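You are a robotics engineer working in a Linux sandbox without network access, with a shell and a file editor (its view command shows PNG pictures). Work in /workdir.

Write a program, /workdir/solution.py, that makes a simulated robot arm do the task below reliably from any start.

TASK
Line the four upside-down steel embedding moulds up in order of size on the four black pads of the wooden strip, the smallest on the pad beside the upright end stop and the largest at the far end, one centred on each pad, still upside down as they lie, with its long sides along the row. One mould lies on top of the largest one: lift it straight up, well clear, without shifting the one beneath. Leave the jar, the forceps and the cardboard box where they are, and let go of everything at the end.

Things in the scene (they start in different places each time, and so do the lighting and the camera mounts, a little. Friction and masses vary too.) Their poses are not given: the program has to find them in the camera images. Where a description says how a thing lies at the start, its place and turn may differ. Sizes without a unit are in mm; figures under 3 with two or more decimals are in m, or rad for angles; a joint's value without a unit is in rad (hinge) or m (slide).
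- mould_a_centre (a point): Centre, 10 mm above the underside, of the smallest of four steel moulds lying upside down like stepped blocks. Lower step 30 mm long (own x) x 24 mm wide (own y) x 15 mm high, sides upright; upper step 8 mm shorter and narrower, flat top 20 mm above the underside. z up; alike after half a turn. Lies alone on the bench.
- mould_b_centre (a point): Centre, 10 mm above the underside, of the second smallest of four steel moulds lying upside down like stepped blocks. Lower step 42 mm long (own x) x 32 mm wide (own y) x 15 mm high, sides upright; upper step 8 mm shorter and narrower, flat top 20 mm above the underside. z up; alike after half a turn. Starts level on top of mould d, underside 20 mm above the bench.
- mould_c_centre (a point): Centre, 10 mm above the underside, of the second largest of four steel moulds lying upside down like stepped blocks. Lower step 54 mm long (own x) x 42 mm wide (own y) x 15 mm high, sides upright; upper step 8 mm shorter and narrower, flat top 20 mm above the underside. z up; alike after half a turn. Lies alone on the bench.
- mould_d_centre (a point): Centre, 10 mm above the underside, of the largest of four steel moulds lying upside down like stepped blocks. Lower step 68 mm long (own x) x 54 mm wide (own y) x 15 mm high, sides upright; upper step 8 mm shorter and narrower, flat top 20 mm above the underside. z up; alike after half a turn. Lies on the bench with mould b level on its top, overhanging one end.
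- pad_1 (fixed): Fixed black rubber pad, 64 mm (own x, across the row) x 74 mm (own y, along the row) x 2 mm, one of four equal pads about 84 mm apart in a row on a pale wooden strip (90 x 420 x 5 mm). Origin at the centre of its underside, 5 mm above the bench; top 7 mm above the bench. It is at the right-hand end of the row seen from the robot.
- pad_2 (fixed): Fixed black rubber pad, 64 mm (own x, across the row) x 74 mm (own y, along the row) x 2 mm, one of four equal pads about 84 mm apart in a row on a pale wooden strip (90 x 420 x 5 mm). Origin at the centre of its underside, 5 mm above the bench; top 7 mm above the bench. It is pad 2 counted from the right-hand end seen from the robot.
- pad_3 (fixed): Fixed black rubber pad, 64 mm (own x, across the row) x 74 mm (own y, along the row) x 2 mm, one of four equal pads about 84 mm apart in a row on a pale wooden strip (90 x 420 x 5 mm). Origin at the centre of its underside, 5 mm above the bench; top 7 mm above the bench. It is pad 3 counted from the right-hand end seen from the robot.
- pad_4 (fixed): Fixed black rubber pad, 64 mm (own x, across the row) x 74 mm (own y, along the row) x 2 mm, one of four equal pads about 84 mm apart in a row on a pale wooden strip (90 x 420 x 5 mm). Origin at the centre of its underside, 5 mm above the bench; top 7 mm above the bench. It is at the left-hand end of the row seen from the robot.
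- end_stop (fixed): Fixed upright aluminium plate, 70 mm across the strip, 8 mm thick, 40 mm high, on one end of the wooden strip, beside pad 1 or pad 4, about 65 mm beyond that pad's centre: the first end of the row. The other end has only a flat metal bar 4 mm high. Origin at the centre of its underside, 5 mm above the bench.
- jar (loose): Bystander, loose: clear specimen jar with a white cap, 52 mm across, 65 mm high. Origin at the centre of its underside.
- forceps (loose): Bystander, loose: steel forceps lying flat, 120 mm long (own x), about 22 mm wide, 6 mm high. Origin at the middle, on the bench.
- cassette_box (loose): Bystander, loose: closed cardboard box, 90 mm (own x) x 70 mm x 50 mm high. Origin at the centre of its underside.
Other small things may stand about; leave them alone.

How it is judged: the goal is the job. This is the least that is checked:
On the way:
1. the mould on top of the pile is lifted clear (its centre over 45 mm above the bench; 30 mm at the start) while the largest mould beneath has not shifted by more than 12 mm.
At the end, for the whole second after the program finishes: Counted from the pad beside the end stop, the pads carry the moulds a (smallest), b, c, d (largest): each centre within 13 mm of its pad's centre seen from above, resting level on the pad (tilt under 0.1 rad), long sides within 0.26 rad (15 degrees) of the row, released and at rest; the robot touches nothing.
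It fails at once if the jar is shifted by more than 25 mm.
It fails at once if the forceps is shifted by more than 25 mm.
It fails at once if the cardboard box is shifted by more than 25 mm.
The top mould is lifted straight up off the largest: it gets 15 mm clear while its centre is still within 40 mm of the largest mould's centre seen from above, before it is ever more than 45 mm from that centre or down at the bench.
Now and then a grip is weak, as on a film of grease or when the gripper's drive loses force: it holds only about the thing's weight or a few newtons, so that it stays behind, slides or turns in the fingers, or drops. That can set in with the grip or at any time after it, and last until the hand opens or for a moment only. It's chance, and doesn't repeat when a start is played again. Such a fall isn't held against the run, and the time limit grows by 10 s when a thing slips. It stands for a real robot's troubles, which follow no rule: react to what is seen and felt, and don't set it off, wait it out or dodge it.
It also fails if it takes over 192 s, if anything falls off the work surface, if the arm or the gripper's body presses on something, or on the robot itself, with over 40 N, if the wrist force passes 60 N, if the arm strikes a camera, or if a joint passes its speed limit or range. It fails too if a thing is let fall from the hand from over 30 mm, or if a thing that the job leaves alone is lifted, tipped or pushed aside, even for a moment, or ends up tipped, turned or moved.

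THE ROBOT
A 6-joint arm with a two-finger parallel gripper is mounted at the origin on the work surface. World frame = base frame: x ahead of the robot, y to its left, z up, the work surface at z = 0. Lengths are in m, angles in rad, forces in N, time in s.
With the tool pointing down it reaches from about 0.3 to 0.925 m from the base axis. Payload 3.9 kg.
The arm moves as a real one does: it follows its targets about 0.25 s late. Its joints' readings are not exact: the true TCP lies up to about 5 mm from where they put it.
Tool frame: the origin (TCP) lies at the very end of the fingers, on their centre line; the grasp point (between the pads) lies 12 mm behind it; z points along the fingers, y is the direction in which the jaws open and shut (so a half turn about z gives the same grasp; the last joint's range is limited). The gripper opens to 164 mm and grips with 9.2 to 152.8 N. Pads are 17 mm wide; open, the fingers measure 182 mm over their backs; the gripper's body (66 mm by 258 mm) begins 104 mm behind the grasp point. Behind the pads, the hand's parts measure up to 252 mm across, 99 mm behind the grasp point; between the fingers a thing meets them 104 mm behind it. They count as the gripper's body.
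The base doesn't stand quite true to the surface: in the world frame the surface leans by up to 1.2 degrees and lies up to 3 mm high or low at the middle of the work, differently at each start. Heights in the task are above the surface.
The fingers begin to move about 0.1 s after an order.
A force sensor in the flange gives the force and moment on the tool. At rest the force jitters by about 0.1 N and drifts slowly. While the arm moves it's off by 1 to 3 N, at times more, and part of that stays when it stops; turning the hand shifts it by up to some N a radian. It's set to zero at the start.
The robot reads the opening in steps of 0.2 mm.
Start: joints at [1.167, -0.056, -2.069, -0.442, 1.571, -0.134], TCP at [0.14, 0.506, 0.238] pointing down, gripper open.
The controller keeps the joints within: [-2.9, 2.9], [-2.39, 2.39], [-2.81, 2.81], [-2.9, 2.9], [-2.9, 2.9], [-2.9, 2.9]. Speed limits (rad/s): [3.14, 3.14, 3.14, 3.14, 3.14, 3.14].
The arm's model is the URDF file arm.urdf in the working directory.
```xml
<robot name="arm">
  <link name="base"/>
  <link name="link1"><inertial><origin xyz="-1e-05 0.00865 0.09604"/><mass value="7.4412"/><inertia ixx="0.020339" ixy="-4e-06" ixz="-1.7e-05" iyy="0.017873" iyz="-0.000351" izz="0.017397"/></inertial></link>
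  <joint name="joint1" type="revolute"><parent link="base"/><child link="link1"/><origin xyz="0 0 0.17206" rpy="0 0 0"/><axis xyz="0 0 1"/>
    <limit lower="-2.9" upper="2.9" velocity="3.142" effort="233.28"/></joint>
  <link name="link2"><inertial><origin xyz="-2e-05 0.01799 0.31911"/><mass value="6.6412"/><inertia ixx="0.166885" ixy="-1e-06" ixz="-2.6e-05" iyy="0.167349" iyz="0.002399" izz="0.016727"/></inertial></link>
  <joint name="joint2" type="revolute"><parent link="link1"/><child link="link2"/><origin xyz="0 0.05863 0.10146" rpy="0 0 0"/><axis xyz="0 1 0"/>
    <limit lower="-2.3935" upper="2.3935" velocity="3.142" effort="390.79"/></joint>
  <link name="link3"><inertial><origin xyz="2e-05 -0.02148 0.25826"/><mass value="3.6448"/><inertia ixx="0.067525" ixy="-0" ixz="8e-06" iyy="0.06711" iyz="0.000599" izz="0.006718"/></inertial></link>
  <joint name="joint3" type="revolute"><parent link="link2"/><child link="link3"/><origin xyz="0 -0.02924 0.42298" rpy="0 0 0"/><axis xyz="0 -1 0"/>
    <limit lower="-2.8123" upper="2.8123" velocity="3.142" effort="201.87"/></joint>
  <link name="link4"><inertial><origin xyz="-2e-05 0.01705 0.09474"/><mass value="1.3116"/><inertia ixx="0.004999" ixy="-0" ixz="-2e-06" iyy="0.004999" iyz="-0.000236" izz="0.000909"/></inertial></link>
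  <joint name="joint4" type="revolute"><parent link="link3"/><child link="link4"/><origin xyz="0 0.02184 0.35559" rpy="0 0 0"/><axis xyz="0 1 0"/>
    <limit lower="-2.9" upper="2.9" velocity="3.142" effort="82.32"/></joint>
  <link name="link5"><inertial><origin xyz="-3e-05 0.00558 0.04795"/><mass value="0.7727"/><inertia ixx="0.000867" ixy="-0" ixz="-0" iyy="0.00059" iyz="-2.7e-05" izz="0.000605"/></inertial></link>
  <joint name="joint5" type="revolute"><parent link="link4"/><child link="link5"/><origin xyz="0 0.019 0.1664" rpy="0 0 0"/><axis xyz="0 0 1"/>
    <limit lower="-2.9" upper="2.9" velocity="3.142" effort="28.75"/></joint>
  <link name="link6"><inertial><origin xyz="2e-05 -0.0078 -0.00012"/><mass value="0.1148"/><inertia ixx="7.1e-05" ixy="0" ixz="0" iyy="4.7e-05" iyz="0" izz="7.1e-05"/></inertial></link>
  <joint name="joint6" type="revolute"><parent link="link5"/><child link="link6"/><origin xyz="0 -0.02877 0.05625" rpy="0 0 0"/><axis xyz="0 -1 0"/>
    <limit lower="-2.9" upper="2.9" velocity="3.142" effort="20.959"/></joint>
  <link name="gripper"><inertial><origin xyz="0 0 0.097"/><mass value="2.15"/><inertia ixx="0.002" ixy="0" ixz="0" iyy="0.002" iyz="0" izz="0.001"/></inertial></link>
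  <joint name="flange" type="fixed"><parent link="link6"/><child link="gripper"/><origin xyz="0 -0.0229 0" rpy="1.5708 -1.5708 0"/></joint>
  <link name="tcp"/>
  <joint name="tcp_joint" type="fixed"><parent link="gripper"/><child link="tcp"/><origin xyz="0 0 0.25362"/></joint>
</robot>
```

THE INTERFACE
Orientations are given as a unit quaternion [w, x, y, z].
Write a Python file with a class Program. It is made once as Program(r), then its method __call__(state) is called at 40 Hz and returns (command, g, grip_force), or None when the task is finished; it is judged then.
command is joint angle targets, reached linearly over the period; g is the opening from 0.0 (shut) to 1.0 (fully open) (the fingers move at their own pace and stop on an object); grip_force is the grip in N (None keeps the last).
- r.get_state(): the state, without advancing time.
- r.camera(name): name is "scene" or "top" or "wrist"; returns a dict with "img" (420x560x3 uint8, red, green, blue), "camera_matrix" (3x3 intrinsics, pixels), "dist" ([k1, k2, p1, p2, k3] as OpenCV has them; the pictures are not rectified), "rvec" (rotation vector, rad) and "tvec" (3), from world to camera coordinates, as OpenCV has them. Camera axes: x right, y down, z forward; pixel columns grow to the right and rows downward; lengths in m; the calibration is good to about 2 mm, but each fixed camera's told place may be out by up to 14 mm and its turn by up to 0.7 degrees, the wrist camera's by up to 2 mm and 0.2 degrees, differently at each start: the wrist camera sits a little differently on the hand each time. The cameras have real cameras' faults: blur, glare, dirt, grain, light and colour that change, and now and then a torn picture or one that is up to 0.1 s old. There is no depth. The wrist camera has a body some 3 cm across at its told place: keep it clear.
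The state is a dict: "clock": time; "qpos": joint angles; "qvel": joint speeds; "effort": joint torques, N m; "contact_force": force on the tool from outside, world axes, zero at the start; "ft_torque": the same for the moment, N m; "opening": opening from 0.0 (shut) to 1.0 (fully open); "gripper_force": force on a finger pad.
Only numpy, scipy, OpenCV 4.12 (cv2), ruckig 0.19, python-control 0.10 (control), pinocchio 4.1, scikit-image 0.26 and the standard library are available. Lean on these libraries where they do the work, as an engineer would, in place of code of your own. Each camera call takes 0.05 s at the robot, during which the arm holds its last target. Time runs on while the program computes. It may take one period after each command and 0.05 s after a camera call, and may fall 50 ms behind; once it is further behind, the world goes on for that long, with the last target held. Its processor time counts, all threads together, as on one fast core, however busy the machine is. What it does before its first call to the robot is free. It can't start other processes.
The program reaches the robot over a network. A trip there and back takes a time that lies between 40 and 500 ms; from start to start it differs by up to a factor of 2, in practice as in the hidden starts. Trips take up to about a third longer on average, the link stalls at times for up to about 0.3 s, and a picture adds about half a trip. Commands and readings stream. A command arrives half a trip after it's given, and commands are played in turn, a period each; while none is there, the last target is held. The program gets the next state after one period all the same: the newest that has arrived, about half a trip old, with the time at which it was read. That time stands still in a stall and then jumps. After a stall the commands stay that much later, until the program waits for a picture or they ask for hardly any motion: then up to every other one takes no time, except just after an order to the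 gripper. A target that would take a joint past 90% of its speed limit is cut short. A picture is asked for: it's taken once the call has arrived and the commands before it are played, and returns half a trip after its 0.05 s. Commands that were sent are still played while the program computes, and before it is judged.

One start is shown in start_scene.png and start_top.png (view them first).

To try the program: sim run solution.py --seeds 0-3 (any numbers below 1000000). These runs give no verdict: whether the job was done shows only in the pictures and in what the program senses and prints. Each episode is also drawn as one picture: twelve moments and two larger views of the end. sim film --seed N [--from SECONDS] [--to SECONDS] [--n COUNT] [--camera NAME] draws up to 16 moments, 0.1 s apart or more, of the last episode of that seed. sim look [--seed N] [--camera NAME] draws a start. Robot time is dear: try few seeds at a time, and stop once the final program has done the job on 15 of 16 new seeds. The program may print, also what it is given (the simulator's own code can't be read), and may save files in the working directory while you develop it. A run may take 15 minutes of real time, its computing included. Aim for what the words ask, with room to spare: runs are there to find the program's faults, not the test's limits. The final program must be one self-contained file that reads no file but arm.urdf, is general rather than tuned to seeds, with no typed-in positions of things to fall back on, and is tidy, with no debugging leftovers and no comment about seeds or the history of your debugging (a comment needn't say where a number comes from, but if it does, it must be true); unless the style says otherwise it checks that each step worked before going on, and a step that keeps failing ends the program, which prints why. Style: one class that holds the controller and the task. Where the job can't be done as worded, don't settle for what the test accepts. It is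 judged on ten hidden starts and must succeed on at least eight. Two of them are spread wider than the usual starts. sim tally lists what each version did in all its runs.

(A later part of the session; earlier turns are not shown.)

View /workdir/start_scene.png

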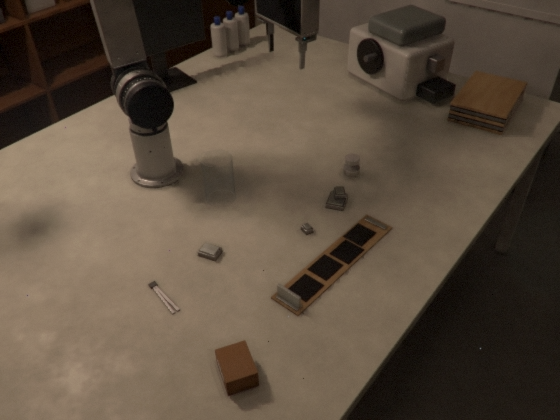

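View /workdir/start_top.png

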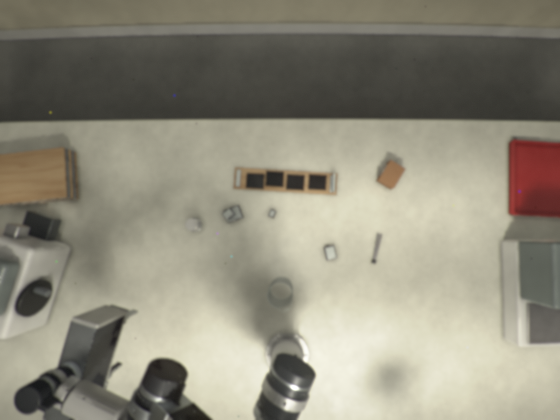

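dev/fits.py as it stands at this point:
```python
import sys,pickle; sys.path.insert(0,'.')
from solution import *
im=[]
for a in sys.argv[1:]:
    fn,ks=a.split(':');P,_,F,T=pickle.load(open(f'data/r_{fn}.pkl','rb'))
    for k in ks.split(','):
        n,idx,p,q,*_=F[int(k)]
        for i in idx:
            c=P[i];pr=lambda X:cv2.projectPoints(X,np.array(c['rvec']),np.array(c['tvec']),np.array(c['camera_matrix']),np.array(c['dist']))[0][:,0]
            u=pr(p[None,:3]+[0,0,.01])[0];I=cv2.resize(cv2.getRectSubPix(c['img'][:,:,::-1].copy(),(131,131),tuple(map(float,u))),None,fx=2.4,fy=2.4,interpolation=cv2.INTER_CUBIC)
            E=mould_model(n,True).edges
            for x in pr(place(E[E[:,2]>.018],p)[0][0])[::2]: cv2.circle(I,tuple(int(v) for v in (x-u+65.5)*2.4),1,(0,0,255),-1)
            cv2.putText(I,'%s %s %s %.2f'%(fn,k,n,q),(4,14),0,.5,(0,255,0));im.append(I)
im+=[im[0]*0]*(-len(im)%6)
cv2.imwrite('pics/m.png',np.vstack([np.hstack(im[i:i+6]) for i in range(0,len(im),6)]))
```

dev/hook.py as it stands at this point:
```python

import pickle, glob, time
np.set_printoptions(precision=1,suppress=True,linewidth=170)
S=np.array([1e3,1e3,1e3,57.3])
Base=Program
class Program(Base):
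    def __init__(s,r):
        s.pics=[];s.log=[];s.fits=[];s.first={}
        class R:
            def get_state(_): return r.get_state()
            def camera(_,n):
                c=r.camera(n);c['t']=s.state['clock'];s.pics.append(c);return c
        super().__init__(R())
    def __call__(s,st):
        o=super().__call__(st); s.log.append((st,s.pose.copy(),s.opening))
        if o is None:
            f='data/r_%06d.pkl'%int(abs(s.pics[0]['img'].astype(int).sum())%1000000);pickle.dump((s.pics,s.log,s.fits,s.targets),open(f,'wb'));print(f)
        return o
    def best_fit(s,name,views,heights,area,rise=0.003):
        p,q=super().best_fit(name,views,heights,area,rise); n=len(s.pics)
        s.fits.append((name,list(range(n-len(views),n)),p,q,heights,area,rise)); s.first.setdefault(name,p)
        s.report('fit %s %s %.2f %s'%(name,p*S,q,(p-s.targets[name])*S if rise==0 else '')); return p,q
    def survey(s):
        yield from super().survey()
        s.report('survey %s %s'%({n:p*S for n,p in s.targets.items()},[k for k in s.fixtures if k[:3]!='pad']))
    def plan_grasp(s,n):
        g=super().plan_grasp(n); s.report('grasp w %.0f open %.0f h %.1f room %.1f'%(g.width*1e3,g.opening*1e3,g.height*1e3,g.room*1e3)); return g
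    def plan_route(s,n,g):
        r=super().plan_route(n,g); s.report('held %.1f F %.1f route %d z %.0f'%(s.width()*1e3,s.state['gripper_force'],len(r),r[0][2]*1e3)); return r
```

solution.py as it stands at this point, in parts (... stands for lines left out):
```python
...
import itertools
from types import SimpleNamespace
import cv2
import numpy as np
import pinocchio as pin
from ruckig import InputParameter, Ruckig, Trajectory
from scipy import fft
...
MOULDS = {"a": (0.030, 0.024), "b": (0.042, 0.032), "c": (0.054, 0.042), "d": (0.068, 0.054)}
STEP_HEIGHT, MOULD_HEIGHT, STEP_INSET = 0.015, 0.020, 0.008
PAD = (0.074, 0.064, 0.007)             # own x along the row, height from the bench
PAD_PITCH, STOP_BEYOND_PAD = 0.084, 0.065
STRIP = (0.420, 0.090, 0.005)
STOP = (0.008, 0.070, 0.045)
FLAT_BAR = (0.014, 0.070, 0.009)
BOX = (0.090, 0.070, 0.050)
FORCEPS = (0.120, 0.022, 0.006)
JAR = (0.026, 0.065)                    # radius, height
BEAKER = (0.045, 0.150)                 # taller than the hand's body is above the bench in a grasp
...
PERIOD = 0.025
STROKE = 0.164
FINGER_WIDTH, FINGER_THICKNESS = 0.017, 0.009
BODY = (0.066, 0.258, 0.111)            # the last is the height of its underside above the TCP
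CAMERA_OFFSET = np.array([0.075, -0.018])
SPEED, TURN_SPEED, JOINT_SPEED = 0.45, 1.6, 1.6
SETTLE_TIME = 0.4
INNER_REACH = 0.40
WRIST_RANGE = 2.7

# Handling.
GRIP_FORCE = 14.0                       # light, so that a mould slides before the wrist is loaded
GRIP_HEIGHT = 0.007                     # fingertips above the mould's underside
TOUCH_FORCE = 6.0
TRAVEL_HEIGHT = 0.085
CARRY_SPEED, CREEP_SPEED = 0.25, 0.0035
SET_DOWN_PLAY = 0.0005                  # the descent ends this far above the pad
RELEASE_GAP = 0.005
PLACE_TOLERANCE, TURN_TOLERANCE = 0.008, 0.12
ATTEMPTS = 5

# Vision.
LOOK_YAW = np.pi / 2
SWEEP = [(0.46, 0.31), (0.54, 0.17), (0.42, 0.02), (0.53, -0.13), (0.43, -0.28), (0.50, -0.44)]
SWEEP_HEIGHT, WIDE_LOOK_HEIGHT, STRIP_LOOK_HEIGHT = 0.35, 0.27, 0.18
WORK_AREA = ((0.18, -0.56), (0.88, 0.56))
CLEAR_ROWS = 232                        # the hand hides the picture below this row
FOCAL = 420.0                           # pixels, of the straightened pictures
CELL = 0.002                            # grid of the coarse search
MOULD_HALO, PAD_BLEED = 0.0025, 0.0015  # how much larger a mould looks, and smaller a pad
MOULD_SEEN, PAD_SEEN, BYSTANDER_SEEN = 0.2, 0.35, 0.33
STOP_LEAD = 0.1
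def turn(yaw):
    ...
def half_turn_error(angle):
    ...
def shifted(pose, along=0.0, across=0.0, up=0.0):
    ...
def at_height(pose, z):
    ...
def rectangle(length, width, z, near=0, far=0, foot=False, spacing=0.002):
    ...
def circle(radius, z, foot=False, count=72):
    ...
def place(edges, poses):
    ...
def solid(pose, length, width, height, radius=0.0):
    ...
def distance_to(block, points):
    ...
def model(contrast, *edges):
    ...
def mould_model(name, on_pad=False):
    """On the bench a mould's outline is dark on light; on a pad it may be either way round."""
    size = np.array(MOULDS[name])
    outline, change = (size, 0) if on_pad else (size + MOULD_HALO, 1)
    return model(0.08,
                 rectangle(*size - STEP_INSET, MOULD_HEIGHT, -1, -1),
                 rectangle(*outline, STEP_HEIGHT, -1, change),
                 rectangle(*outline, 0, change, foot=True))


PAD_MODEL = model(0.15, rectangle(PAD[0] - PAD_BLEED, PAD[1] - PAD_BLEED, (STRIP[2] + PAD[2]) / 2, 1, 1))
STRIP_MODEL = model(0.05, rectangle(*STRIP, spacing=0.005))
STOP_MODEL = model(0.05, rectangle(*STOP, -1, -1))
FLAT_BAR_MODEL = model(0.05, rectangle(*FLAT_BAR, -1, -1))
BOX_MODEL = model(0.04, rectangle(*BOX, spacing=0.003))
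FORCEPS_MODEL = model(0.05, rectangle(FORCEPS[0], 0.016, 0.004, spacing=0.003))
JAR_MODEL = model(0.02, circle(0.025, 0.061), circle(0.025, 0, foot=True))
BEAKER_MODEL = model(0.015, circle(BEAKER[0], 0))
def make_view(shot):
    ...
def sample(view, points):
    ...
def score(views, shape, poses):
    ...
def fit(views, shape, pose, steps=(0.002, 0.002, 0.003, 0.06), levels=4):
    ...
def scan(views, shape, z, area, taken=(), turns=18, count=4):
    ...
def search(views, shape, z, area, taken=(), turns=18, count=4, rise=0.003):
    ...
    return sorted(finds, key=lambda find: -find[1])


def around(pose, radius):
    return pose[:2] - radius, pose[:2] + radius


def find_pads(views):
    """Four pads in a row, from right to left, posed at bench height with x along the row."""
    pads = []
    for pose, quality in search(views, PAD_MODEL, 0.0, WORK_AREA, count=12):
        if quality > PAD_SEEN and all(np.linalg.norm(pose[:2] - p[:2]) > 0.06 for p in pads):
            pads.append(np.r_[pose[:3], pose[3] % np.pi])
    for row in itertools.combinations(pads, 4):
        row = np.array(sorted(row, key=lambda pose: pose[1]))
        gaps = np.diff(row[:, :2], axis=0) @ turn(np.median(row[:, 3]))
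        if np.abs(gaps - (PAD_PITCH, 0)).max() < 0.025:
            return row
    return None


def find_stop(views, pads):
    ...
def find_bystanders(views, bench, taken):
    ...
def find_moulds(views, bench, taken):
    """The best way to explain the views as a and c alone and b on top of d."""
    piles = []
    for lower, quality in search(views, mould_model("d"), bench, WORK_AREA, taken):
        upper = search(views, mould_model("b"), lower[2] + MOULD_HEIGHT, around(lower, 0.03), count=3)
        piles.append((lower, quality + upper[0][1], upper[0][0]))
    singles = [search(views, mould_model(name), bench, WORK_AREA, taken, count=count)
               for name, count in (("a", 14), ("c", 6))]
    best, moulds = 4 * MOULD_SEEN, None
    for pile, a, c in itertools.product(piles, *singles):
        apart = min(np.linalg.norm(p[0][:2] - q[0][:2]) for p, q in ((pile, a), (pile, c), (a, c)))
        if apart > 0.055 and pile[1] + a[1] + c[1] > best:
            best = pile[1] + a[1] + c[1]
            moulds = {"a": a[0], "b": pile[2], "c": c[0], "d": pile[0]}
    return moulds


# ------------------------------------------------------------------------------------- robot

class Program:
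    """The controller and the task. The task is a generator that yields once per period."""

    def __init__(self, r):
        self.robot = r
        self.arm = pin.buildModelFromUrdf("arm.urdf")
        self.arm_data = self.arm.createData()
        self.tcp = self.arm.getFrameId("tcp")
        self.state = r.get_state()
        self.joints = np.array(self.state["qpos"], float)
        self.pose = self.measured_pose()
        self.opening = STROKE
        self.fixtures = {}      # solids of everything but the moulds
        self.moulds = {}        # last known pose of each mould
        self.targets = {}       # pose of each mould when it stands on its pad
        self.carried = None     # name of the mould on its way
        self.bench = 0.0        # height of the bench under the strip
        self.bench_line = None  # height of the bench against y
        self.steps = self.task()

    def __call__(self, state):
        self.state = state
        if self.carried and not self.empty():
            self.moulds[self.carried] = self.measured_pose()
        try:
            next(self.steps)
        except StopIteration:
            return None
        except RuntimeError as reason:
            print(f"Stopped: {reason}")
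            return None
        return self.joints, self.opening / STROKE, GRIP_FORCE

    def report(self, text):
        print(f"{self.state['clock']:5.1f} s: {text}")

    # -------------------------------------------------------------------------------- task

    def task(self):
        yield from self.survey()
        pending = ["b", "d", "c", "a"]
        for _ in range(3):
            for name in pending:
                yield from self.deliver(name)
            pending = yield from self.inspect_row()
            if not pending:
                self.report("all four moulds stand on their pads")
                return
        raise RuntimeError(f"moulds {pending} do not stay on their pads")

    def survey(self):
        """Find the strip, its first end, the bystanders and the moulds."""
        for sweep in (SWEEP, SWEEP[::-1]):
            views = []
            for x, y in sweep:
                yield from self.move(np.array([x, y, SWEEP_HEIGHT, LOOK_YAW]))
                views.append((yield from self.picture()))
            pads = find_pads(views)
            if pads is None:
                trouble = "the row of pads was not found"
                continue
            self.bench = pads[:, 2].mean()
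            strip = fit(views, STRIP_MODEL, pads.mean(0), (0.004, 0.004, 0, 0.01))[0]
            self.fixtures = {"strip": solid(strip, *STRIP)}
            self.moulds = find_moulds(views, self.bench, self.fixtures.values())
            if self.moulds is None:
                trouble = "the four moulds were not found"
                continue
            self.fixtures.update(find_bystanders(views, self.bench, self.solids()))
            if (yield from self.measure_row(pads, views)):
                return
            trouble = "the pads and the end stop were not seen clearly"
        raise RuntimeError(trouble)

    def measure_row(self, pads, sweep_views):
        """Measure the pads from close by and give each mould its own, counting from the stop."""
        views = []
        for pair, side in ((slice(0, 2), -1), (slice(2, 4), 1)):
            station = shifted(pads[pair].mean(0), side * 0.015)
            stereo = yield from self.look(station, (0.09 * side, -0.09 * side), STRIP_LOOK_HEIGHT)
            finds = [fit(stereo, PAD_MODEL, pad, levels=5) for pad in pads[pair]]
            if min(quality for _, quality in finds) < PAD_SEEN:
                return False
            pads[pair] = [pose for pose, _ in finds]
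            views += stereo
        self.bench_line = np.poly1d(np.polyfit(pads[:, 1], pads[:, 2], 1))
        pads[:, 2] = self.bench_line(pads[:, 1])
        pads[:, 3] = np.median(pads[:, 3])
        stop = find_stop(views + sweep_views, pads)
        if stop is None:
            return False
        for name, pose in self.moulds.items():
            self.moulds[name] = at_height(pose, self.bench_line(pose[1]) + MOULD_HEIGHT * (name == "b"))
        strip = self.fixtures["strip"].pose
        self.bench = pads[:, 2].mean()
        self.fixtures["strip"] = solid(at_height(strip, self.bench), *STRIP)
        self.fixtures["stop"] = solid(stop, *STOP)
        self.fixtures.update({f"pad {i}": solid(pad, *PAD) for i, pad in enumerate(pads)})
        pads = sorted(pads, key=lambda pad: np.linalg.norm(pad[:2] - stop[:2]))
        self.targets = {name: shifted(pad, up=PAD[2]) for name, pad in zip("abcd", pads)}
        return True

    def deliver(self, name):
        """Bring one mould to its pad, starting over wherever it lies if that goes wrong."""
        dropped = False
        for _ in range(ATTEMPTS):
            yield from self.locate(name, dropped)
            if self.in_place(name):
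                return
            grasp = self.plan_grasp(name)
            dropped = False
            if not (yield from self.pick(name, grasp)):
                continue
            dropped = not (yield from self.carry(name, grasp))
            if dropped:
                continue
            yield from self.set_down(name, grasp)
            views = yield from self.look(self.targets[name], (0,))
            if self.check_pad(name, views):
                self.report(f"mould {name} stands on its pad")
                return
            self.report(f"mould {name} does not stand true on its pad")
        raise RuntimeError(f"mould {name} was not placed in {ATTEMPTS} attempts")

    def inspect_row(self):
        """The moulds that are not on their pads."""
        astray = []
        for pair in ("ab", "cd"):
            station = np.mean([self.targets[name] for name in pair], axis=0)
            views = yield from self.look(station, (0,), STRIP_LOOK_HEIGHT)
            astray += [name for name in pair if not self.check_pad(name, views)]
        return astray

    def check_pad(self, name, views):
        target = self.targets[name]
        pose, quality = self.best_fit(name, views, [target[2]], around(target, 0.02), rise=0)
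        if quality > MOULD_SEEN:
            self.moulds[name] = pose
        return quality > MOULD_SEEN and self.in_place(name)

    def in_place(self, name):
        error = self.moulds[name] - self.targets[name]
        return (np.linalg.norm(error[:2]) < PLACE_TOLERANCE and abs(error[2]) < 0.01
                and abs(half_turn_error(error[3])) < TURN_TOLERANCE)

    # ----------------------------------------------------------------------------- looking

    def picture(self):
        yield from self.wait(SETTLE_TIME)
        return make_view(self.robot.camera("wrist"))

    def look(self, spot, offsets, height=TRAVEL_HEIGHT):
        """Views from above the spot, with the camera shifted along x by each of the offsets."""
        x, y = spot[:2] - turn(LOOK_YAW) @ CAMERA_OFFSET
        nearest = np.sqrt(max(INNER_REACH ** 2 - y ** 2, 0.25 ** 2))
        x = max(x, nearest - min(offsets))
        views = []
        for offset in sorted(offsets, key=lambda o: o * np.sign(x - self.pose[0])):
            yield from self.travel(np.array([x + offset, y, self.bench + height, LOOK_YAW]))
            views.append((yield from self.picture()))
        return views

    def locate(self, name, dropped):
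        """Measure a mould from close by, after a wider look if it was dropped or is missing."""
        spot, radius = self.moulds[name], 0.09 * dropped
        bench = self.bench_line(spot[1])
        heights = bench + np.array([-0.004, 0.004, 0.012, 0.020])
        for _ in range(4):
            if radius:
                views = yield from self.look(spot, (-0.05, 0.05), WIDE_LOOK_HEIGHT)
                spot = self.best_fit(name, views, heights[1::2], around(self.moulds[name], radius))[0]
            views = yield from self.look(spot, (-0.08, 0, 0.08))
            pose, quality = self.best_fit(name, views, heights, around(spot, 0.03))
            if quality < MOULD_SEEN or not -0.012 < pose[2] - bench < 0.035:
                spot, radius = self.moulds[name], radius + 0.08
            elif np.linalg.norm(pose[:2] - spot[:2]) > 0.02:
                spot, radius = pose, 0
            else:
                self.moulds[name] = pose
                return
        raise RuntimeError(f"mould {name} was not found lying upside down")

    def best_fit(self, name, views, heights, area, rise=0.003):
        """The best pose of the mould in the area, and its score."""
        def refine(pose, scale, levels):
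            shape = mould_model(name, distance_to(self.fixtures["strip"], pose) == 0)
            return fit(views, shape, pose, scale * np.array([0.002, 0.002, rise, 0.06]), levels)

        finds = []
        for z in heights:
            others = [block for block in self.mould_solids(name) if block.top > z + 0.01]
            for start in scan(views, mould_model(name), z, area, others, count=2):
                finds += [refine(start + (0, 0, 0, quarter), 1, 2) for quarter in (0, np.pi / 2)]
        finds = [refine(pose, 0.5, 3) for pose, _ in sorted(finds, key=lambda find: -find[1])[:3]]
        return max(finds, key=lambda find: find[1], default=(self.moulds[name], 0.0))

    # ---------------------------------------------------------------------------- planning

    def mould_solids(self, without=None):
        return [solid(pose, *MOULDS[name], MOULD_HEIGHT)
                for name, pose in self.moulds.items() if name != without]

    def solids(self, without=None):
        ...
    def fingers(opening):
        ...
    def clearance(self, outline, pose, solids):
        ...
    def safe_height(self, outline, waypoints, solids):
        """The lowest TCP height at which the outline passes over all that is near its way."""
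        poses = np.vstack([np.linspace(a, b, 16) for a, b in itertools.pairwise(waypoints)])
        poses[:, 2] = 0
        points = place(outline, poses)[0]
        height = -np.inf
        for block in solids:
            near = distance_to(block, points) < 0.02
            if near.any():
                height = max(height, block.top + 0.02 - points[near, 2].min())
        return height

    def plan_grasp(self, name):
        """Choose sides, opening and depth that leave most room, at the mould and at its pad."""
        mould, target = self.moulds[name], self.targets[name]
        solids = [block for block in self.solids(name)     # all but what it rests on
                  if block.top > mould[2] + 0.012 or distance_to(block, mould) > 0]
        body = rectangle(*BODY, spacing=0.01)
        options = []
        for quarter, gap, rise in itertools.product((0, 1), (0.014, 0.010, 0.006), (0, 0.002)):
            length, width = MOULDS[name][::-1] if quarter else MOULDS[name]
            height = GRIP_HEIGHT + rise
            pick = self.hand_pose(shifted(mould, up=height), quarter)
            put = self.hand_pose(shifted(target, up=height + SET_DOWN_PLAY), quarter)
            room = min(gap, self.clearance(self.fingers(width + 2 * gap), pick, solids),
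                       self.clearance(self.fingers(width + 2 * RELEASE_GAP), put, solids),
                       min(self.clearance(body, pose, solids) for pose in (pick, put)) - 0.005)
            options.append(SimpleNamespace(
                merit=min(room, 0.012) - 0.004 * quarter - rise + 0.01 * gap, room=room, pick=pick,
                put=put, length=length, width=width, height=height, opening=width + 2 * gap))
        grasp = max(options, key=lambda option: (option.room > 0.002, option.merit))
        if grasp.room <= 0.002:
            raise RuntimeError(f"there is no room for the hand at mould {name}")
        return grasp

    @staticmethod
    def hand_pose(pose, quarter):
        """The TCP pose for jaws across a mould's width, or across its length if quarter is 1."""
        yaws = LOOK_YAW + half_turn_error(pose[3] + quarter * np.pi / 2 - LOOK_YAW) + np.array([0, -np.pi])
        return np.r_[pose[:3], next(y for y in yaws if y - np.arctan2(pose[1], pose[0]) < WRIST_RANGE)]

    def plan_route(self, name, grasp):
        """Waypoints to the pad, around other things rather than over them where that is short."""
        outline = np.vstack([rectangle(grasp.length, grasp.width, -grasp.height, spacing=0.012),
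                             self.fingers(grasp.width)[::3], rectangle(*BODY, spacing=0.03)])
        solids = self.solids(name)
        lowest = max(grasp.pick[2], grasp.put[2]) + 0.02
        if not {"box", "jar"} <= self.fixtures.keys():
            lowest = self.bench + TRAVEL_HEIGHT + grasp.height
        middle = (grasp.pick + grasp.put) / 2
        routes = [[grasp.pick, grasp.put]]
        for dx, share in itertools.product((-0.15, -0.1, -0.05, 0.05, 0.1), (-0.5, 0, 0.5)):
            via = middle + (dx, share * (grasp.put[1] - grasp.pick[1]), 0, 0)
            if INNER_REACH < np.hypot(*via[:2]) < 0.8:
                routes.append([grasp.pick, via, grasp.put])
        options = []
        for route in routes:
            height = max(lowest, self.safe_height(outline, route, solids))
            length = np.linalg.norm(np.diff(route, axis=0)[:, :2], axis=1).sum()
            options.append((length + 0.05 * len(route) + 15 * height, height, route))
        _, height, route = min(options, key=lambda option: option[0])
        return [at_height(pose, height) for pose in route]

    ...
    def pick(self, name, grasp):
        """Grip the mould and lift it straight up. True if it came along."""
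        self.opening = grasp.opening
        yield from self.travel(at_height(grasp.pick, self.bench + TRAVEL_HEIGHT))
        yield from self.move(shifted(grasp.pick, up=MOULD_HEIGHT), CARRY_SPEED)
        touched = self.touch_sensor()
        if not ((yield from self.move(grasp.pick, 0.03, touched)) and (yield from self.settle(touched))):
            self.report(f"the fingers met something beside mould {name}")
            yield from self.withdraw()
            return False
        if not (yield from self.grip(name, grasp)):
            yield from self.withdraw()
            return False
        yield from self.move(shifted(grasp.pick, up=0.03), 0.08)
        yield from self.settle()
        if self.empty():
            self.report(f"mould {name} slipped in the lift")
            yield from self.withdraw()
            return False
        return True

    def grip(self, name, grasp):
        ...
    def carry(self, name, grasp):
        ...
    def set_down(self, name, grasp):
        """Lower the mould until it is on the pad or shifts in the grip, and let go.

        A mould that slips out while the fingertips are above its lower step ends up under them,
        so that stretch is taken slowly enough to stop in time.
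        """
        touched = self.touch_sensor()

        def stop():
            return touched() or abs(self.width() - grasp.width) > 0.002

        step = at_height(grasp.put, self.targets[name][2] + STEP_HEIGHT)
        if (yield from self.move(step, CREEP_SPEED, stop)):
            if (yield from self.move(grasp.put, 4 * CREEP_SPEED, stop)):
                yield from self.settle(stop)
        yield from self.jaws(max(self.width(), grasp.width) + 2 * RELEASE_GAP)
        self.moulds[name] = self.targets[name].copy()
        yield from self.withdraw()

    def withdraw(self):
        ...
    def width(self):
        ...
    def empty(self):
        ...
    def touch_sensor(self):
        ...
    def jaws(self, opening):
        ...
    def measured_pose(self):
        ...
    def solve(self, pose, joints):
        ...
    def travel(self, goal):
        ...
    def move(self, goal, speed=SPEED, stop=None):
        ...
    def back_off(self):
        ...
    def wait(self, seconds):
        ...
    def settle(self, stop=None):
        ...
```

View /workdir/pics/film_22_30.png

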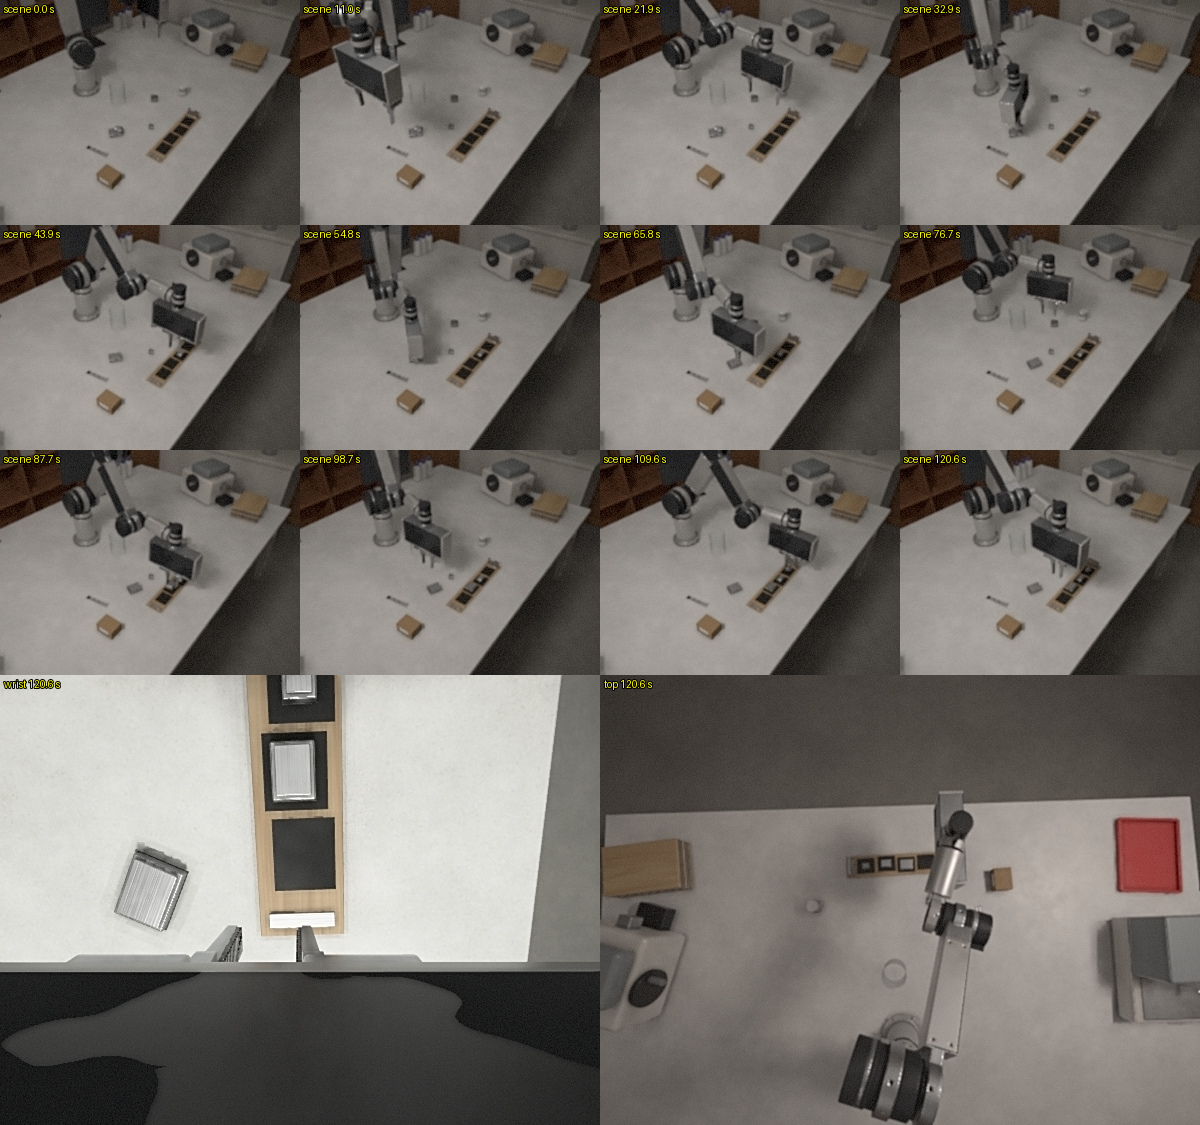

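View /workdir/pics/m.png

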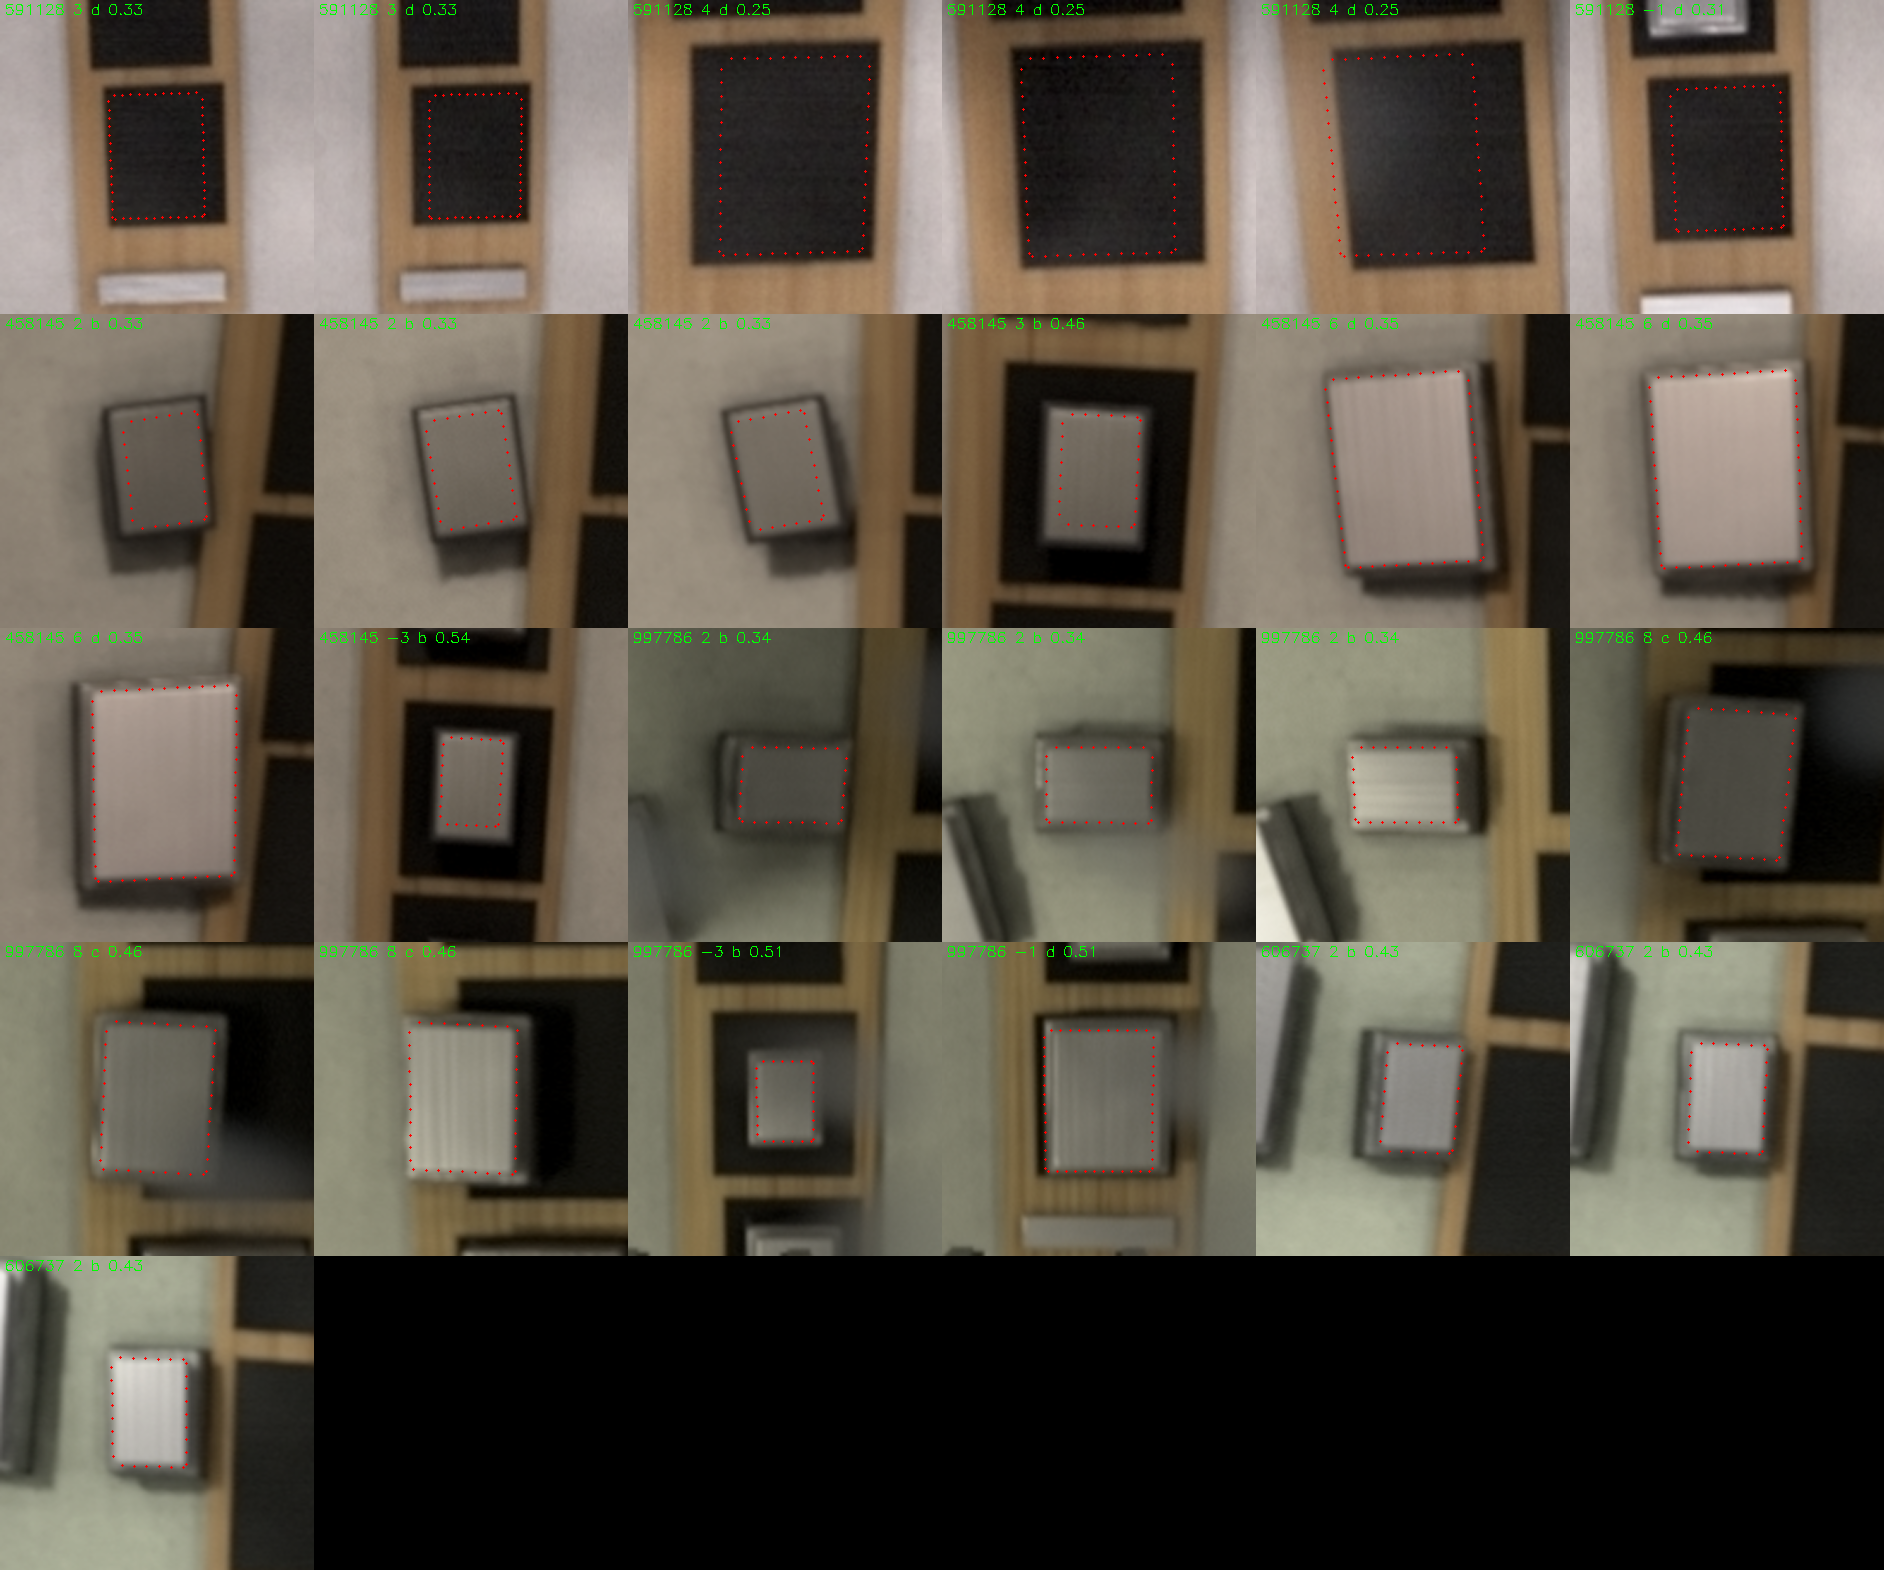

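```bash
cd /workdir; cat > dev/t10.py <<'E'
import sys,pickle,glob; sys.path.insert(0,'.')
from solution import *
cv2.setNumThreads(1)
np.set_printoptions(precision=2,suppress=True,linewidth=190)
def shade(c,n,p):
    g=np.log(c['img'].astype(np.float32).mean(2)+15);X=place(rectangle(.012,.008,.02,spacing=.004),p)[0][0]
    u=cv2.projectPoints(X,np.array(c['rvec']),np.array(c['tvec']),np.array(c['camera_matrix']),np.array(c['dist']))[0][:,0].astype(int)
    return np.median(g[u[:,1].clip(0,419),u[:,0].clip(0,559)])-np.median(g[:232])
def padm(n):
    s=np.array(MOULDS[n]);return model(.08,rectangle(*s-.008,.02,-1,-1),rectangle(*s,.015,-1,-1),rectangle(*s,0,-1,foot=True))
def flip(n,onpad):
    s=np.array(MOULDS[n]);return model(.08,rectangle(*s-.002,.02,-1,-1),rectangle(*s,.005,0,foot=True))
def flip2(n,onpad):
    s=np.array(MOULDS[n]);return model(.08,rectangle(*s-.003,.02,-1,-1))
def top(n):
    s=np.array(MOULDS[n]);return model(.08,rectangle(*s-.008,.02,-1,-1))
rows=[];emp=[]
for fn in sorted(glob.glob('data/r_*')):
    P,_,F,T=pickle.load(open(fn,'rb'))
    for n in 'abcd':
        emp.append(max(shade(c,n,shifted(T[n],up=-.02)) for c in P[6:10] if abs(make_view(c).centre[1]-T[n][1])<.08))
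    for k,(n,idx,p,q,h,a,rise) in enumerate(F):
        if len(idx)==2: continue
        V=[make_view(P[i]) for i in idx];on=q>.47 or rise==0 or (fn[7:13]=='591128' and k==4)
        st=(.002,.002,rise,.03)
        qt=fit(V,top(n),p,st,3)[1];qf=fit(V,flip2(n,on),p,st,3)[1]
        rows.append((fn[7:13],k,n,len(idx),on,max(shade(P[i],n,p) for i in idx),fit(V,padm(n),p,st,3)[1] if on else q,qt,qf,qt-qf))
print('empty pads shade',np.sort(emp)[-8:])
for c,l in ((5,'shade'),(6,'q'),(7,'top'),(9,'top-flip')):
  for on in (0,1):
    print(l,on,[(r[0],r[1],r[2],r[3],round(float(r[c]),2)) for r in sorted([r for r in rows if r[4]==on],key=lambda r:r[c])[:7]])
E
python dev/t10.py
```

```text
empty pads shade [-1.13 -1.09 -1.03 -0.99 -0.95 -0.88 -0.7  -0.69]
shade 0 [('458145', 2, 'b', 3, -0.25), ('670950', 0, 'b', 3, -0.16), ('591128', 0, 'b', 3, -0.13), ('069303', 3, 'd', 3, -0.11), ('591128', 5, 'c', 3, -0.1), ('502397', 0, 'b', 3, -0.07), ('502397', 2, 'd', 3, -0.06)]
shade 1 [('591128', 12, 'd', 1, -1.36), ('591128', 4, 'd', 3, -0.98), ('458145', 3, 'b', 1, -0.28), ('502397', 13, 'd', 1, -0.26), ('502397', 3, 'd', 1, -0.25), ('502397', 7, 'c', 1, -0.25), ('510104', 7, 'a', 1, -0.25)]
q 0 [('201108', 2, 'd', 3, 0.26), ('842487', 5, 'c', 3, 0.27), ('201108', 0, 'b', 3, 0.27), ('842487', 1, 'b', 3, 0.28), ('502397', 4, 'c', 3, 0.28), ('502397', 5, 'c', 3, 0.28), ('502397', 6, 'c', 3, 0.28)]
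q 1 [('591128', 4, 'd', 3, 0.07), ('591128', 12, 'd', 1, 0.08), ('997786', 5, 'd', 1, 0.34), ('458145', 3, 'b', 1, 0.46), ('201108', 3, 'd', 1, 0.47), ('997786', 15, 'd', 1, 0.48), ('670950', 3, 'd', 1, 0.49)]
top 0 [('458145', 2, 'b', 3, 0.28), ('591128', 7, 'a', 3, 0.36), ('997786', 10, 'a', 3, 0.38), ('591128', 2, 'd', 3, 0.38), ('997786', 0, 'b', 3, 0.38), ('591128', 0, 'b', 3, 0.4), ('997786', 2, 'b', 3, 0.4)]
top 1 [('591128', 12, 'd', 1, 0.07), ('591128', 4, 'd', 3, 0.09), ('458145', 3, 'b', 1, 0.35), ('997786', 11, 'a', 1, 0.35), ('591128', 8, 'a', 1, 0.36), ('422710', 9, 'a', 1, 0.37), ('458145', 13, 'b', 1, 0.37)]
top-flip 0 [('458145', 2, 'b', 3, -0.33), ('997786', 8, 'c', 3, -0.05), ('591128', 7, 'a', 3, 0.0), ('591128', 0, 'b', 3, 0.01), ('422710', 8, 'a', 3, 0.02), ('591128', 2, 'd', 3, 0.06), ('458145', 6, 'd', 3, 0.06)]
top-flip 1 [('458145', 13, 'b', 1, -0.32), ('458145', 3, 'b', 1, -0.3), ('670950', 8, 'a', 1, -0.26), ('591128', 8, 'a', 1, -0.24), ('422710', 9, 'a', 1, -0.24), ('591128', 6, 'c', 1, -0.23), ('422710', 10, 'a', 1, -0.23)]
```

```bash
cd /workdir; python - <<'E'
s=open('solution.py').read()
def rep(a,b):
    global s
    assert s.count(a)==1,a
    s=s.replace(a,b)
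def span(a,b,new):
    global s
    i=s.index(a);j=s.index(b,i);s=s[:i]+new+s[j:]
rep('''dark on light; on a pad it may be either way round."""''','''dark on light; on a pad it is light on dark."""''')
rep("(size, 0) if on_pad","(size, -1) if on_pad")
rep("def find_pads(",'''def has_turned_over(views, name, pose):
    """Whether a mould on the bench shows its wide underside rather than its narrow top."""
    top, underside = (fit(views, model(0.08, rectangle(*np.subtract(MOULDS[name], inset),
                                                       MOULD_HEIGHT, -1, -1)), pose)[1]
                      for inset in (STEP_INSET, 0.003))
    return underside > top + 0.2


def find_pads(''')
rep("if self.carried and not self.empty():",'if self.carried and not self.empty() and state["gripper_force"] > 0.5:')
rep("SWEEP_HEIGHT, WIDE_LOOK_HEIGHT, STRIP_LOOK_HEIGHT = 0.35, 0.27, 0.18","SWEEP_HEIGHT, WIDE_LOOK_HEIGHT, STRIP_LOOK_HEIGHT = 0.35, 0.30, 0.18")
rep("0.09 * dropped","0.11 * dropped")
rep("""                spot, radius = pose, 0
            else:""","""                spot, radius = pose, 0
            elif dropped and not self.on_strip(pose) and has_turned_over(views, name, pose):
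                raise RuntimeError(f"mould {name} turned over when it fell and cannot be righted")
            else:""")
span("        def refine(pose","        finds = [refine(pose, 0.5","""        shapes = [mould_model(name, on_pad) for on_pad in (False, True)]

        def refine(pose, scale, levels):
            steps = scale * np.array([0.002, 0.002, rise, 0.06])
            return fit(views, shapes[self.on_strip(pose)], pose, steps, levels)

        finds = []
        for z in heights:
            others = [block for block in self.mould_solids(name) if block.top > z + 0.01]
            starts = sorted(scan(views, shapes[0], z, area, others, count=30),
                            key=lambda pose: -score(views, shapes[self.on_strip(pose)], pose)[0])
            finds += [refine(start + (0, 0, 0, quarter), 1, 2)
                      for start in starts[:2] for quarter in (0, np.pi / 2)]
""")
rep("    # ---------------------------------------------------------------------------- planning\n","""    def on_strip(self, pose):
        return bool(distance_to(self.fixtures["strip"], pose) == 0)

    # ---------------------------------------------------------------------------- planning
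""")
span('        pending = ["b"',"            for name in pending",'''        yield from self.deliver("b")
        # A mould that must be gripped by its ends goes first, while the pads beside it are free.
        pending = sorted("dca", key=lambda name: not self.plan_grasp(name).by_ends)
        for _ in range(3):
''')
rep("""            grasp = self.plan_grasp(name)
""","""            grasp = self.plan_grasp(name)
            if grasp.room < MIN_ROOM:
                raise RuntimeError(f"there is no room for the hand at mould {name}")
""")
span("        for quarter, gap, rise in","    def plan_route",'''        for by_ends, gap, rise in itertools.product((False, True), (0.014, 0.01, 0.006), (0, 0.002)):
            length, width = MOULDS[name][::-1] if by_ends else MOULDS[name]
            height = GRIP_HEIGHT + rise
            opening, release = width + 2 * gap, width + gap
            pick = self.hand_pose(shifted(mould, up=height), by_ends)
            put = self.hand_pose(shifted(target, up=height + SET_DOWN_PLAY), by_ends)
            room = min(gap, self.clearance(self.fingers(opening), pick, solids),
                       self.clearance(self.fingers(release), put, solids),
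                       *(self.clearance(body, pose, solids) - 0.005 for pose in (pick, put)))
            options.append(SimpleNamespace(
                by_ends=by_ends, length=length, width=width, height=height, opening=opening,
                release=release, pick=pick, put=put, room=room,
                merit=min(room, 0.012) - 0.004 * by_ends - rise + 0.01 * gap))
        return max(options, key=lambda option: (option.room >= MIN_ROOM, option.merit))

    @staticmethod
    def hand_pose(pose, by_ends):
        """The TCP pose that has the jaws on a mould's long sides, or on its ends."""
        yaw = LOOK_YAW + half_turn_error(pose[3] + by_ends * np.pi / 2 - LOOK_YAW)
        if yaw - np.arctan2(pose[1], pose[0]) > WRIST_RANGE:
            yaw -= np.pi
        return np.r_[pose[:3], yaw]

''')
rep("self.jaws(max(self.width(), grasp.width) + 2 * RELEASE_GAP)","self.jaws(grasp.release + max(0, self.width() - grasp.width))")
rep("RELEASE_GAP = 0.005\n","MIN_ROOM = 0.001\nSIDE_ROOM, HEAD_ROOM = 0.02, 0.018      # kept from things on the way\n")
rep("distance_to(block, points) < 0.02","distance_to(block, points) < SIDE_ROOM")
rep("block.top + 0.02 - points","block.top + HEAD_ROOM - points")
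rep("max(grasp.pick[2], grasp.put[2]) + 0.02","max(grasp.pick[2], grasp.put[2]) + HEAD_ROOM")
rep("CREEP_SPEED = 0.25,","CREEP_SPEED = 0.18,")
rep("yield from self.move(shifted(grasp.pick, up=MOULD_HEIGHT), CARRY_SPEED)","yield from self.move(shifted(grasp.pick, up=MOULD_HEIGHT), 0.25)")
open('solution.py','w').write(s)
E
cat > dev/t11.py <<'E'
import sys,pickle,glob; sys.path.insert(0,'.')
from solution import *
cv2.setNumThreads(1)
np.set_printoptions(precision=1,suppress=True,linewidth=190);S=np.array([1e3,1e3,1e3,57.3])
for fn in ['591128','458145','997786','606737']:
    P,_,F,T=pickle.load(open(f'data/r_{fn}.pkl','rb'));s=Program.__new__(Program)
    s.fixtures={'strip':solid(np.mean(list(T.values()),0),*STRIP)};b=T['a'][2]-.007
    for k,(n,idx,p,q,h,a,rise) in enumerate(F):
        V=[make_view(P[i]) for i in idx];s.moulds={n:p}
        if fn=='591128' and k==3: a=around(np.array([.57,-.145]),.14)
        pp,qq=s.best_fit(n,V,h,a,rise)
        f=len(idx)==3 and not s.on_strip(pp) and has_turned_over(V,n,pp)
        if f or np.abs(pp-p)[:3].max()>.0012 or qq<.3: print(fn,k,n,len(idx),p*S,round(q,2),pp*S,round(qq,2),f)
E
python dev/t11.py; sed -i "s/s.report('grasp w/s.report(n+' grasp w/" dev/hook.py
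```

```text
591128 3 d 2 [ 692.9 -115.3   16.6   91.7] 0.33 [ 536.  -152.8   -4.4   66.1] 0.4 False
591128 4 d 3 [ 694.4 -114.8    9.3   91.7] 0.25 [ 697.1 -146.3   -8.6    1.7] 0.12 False
591128 12 d 1 [ 700.2 -112.8    5.9   92.2] 0.31 [ 693.5 -135.     5.9   90. ] 0.12 False
458145 2 b 3 [586.5 -49.3   7.1  98.7] 0.33 [586.5 -49.3   7.1  98.7] 0.33 True
997786 5 d 1 [620.6 -62.8   6.9  89.6] 0.48 [624.6 -61.3   6.9  89.6] 0.47 False
997786 15 d 1 [620.9 -62.3   6.9  90. ] 0.51 [624.4 -62.    6.9  89.6] 0.48 False
606737 15 d 1 [644.9  16.7   0.8  85.7] 0.6 [644.9  19.2   0.8  86.1] 0.59 False
```

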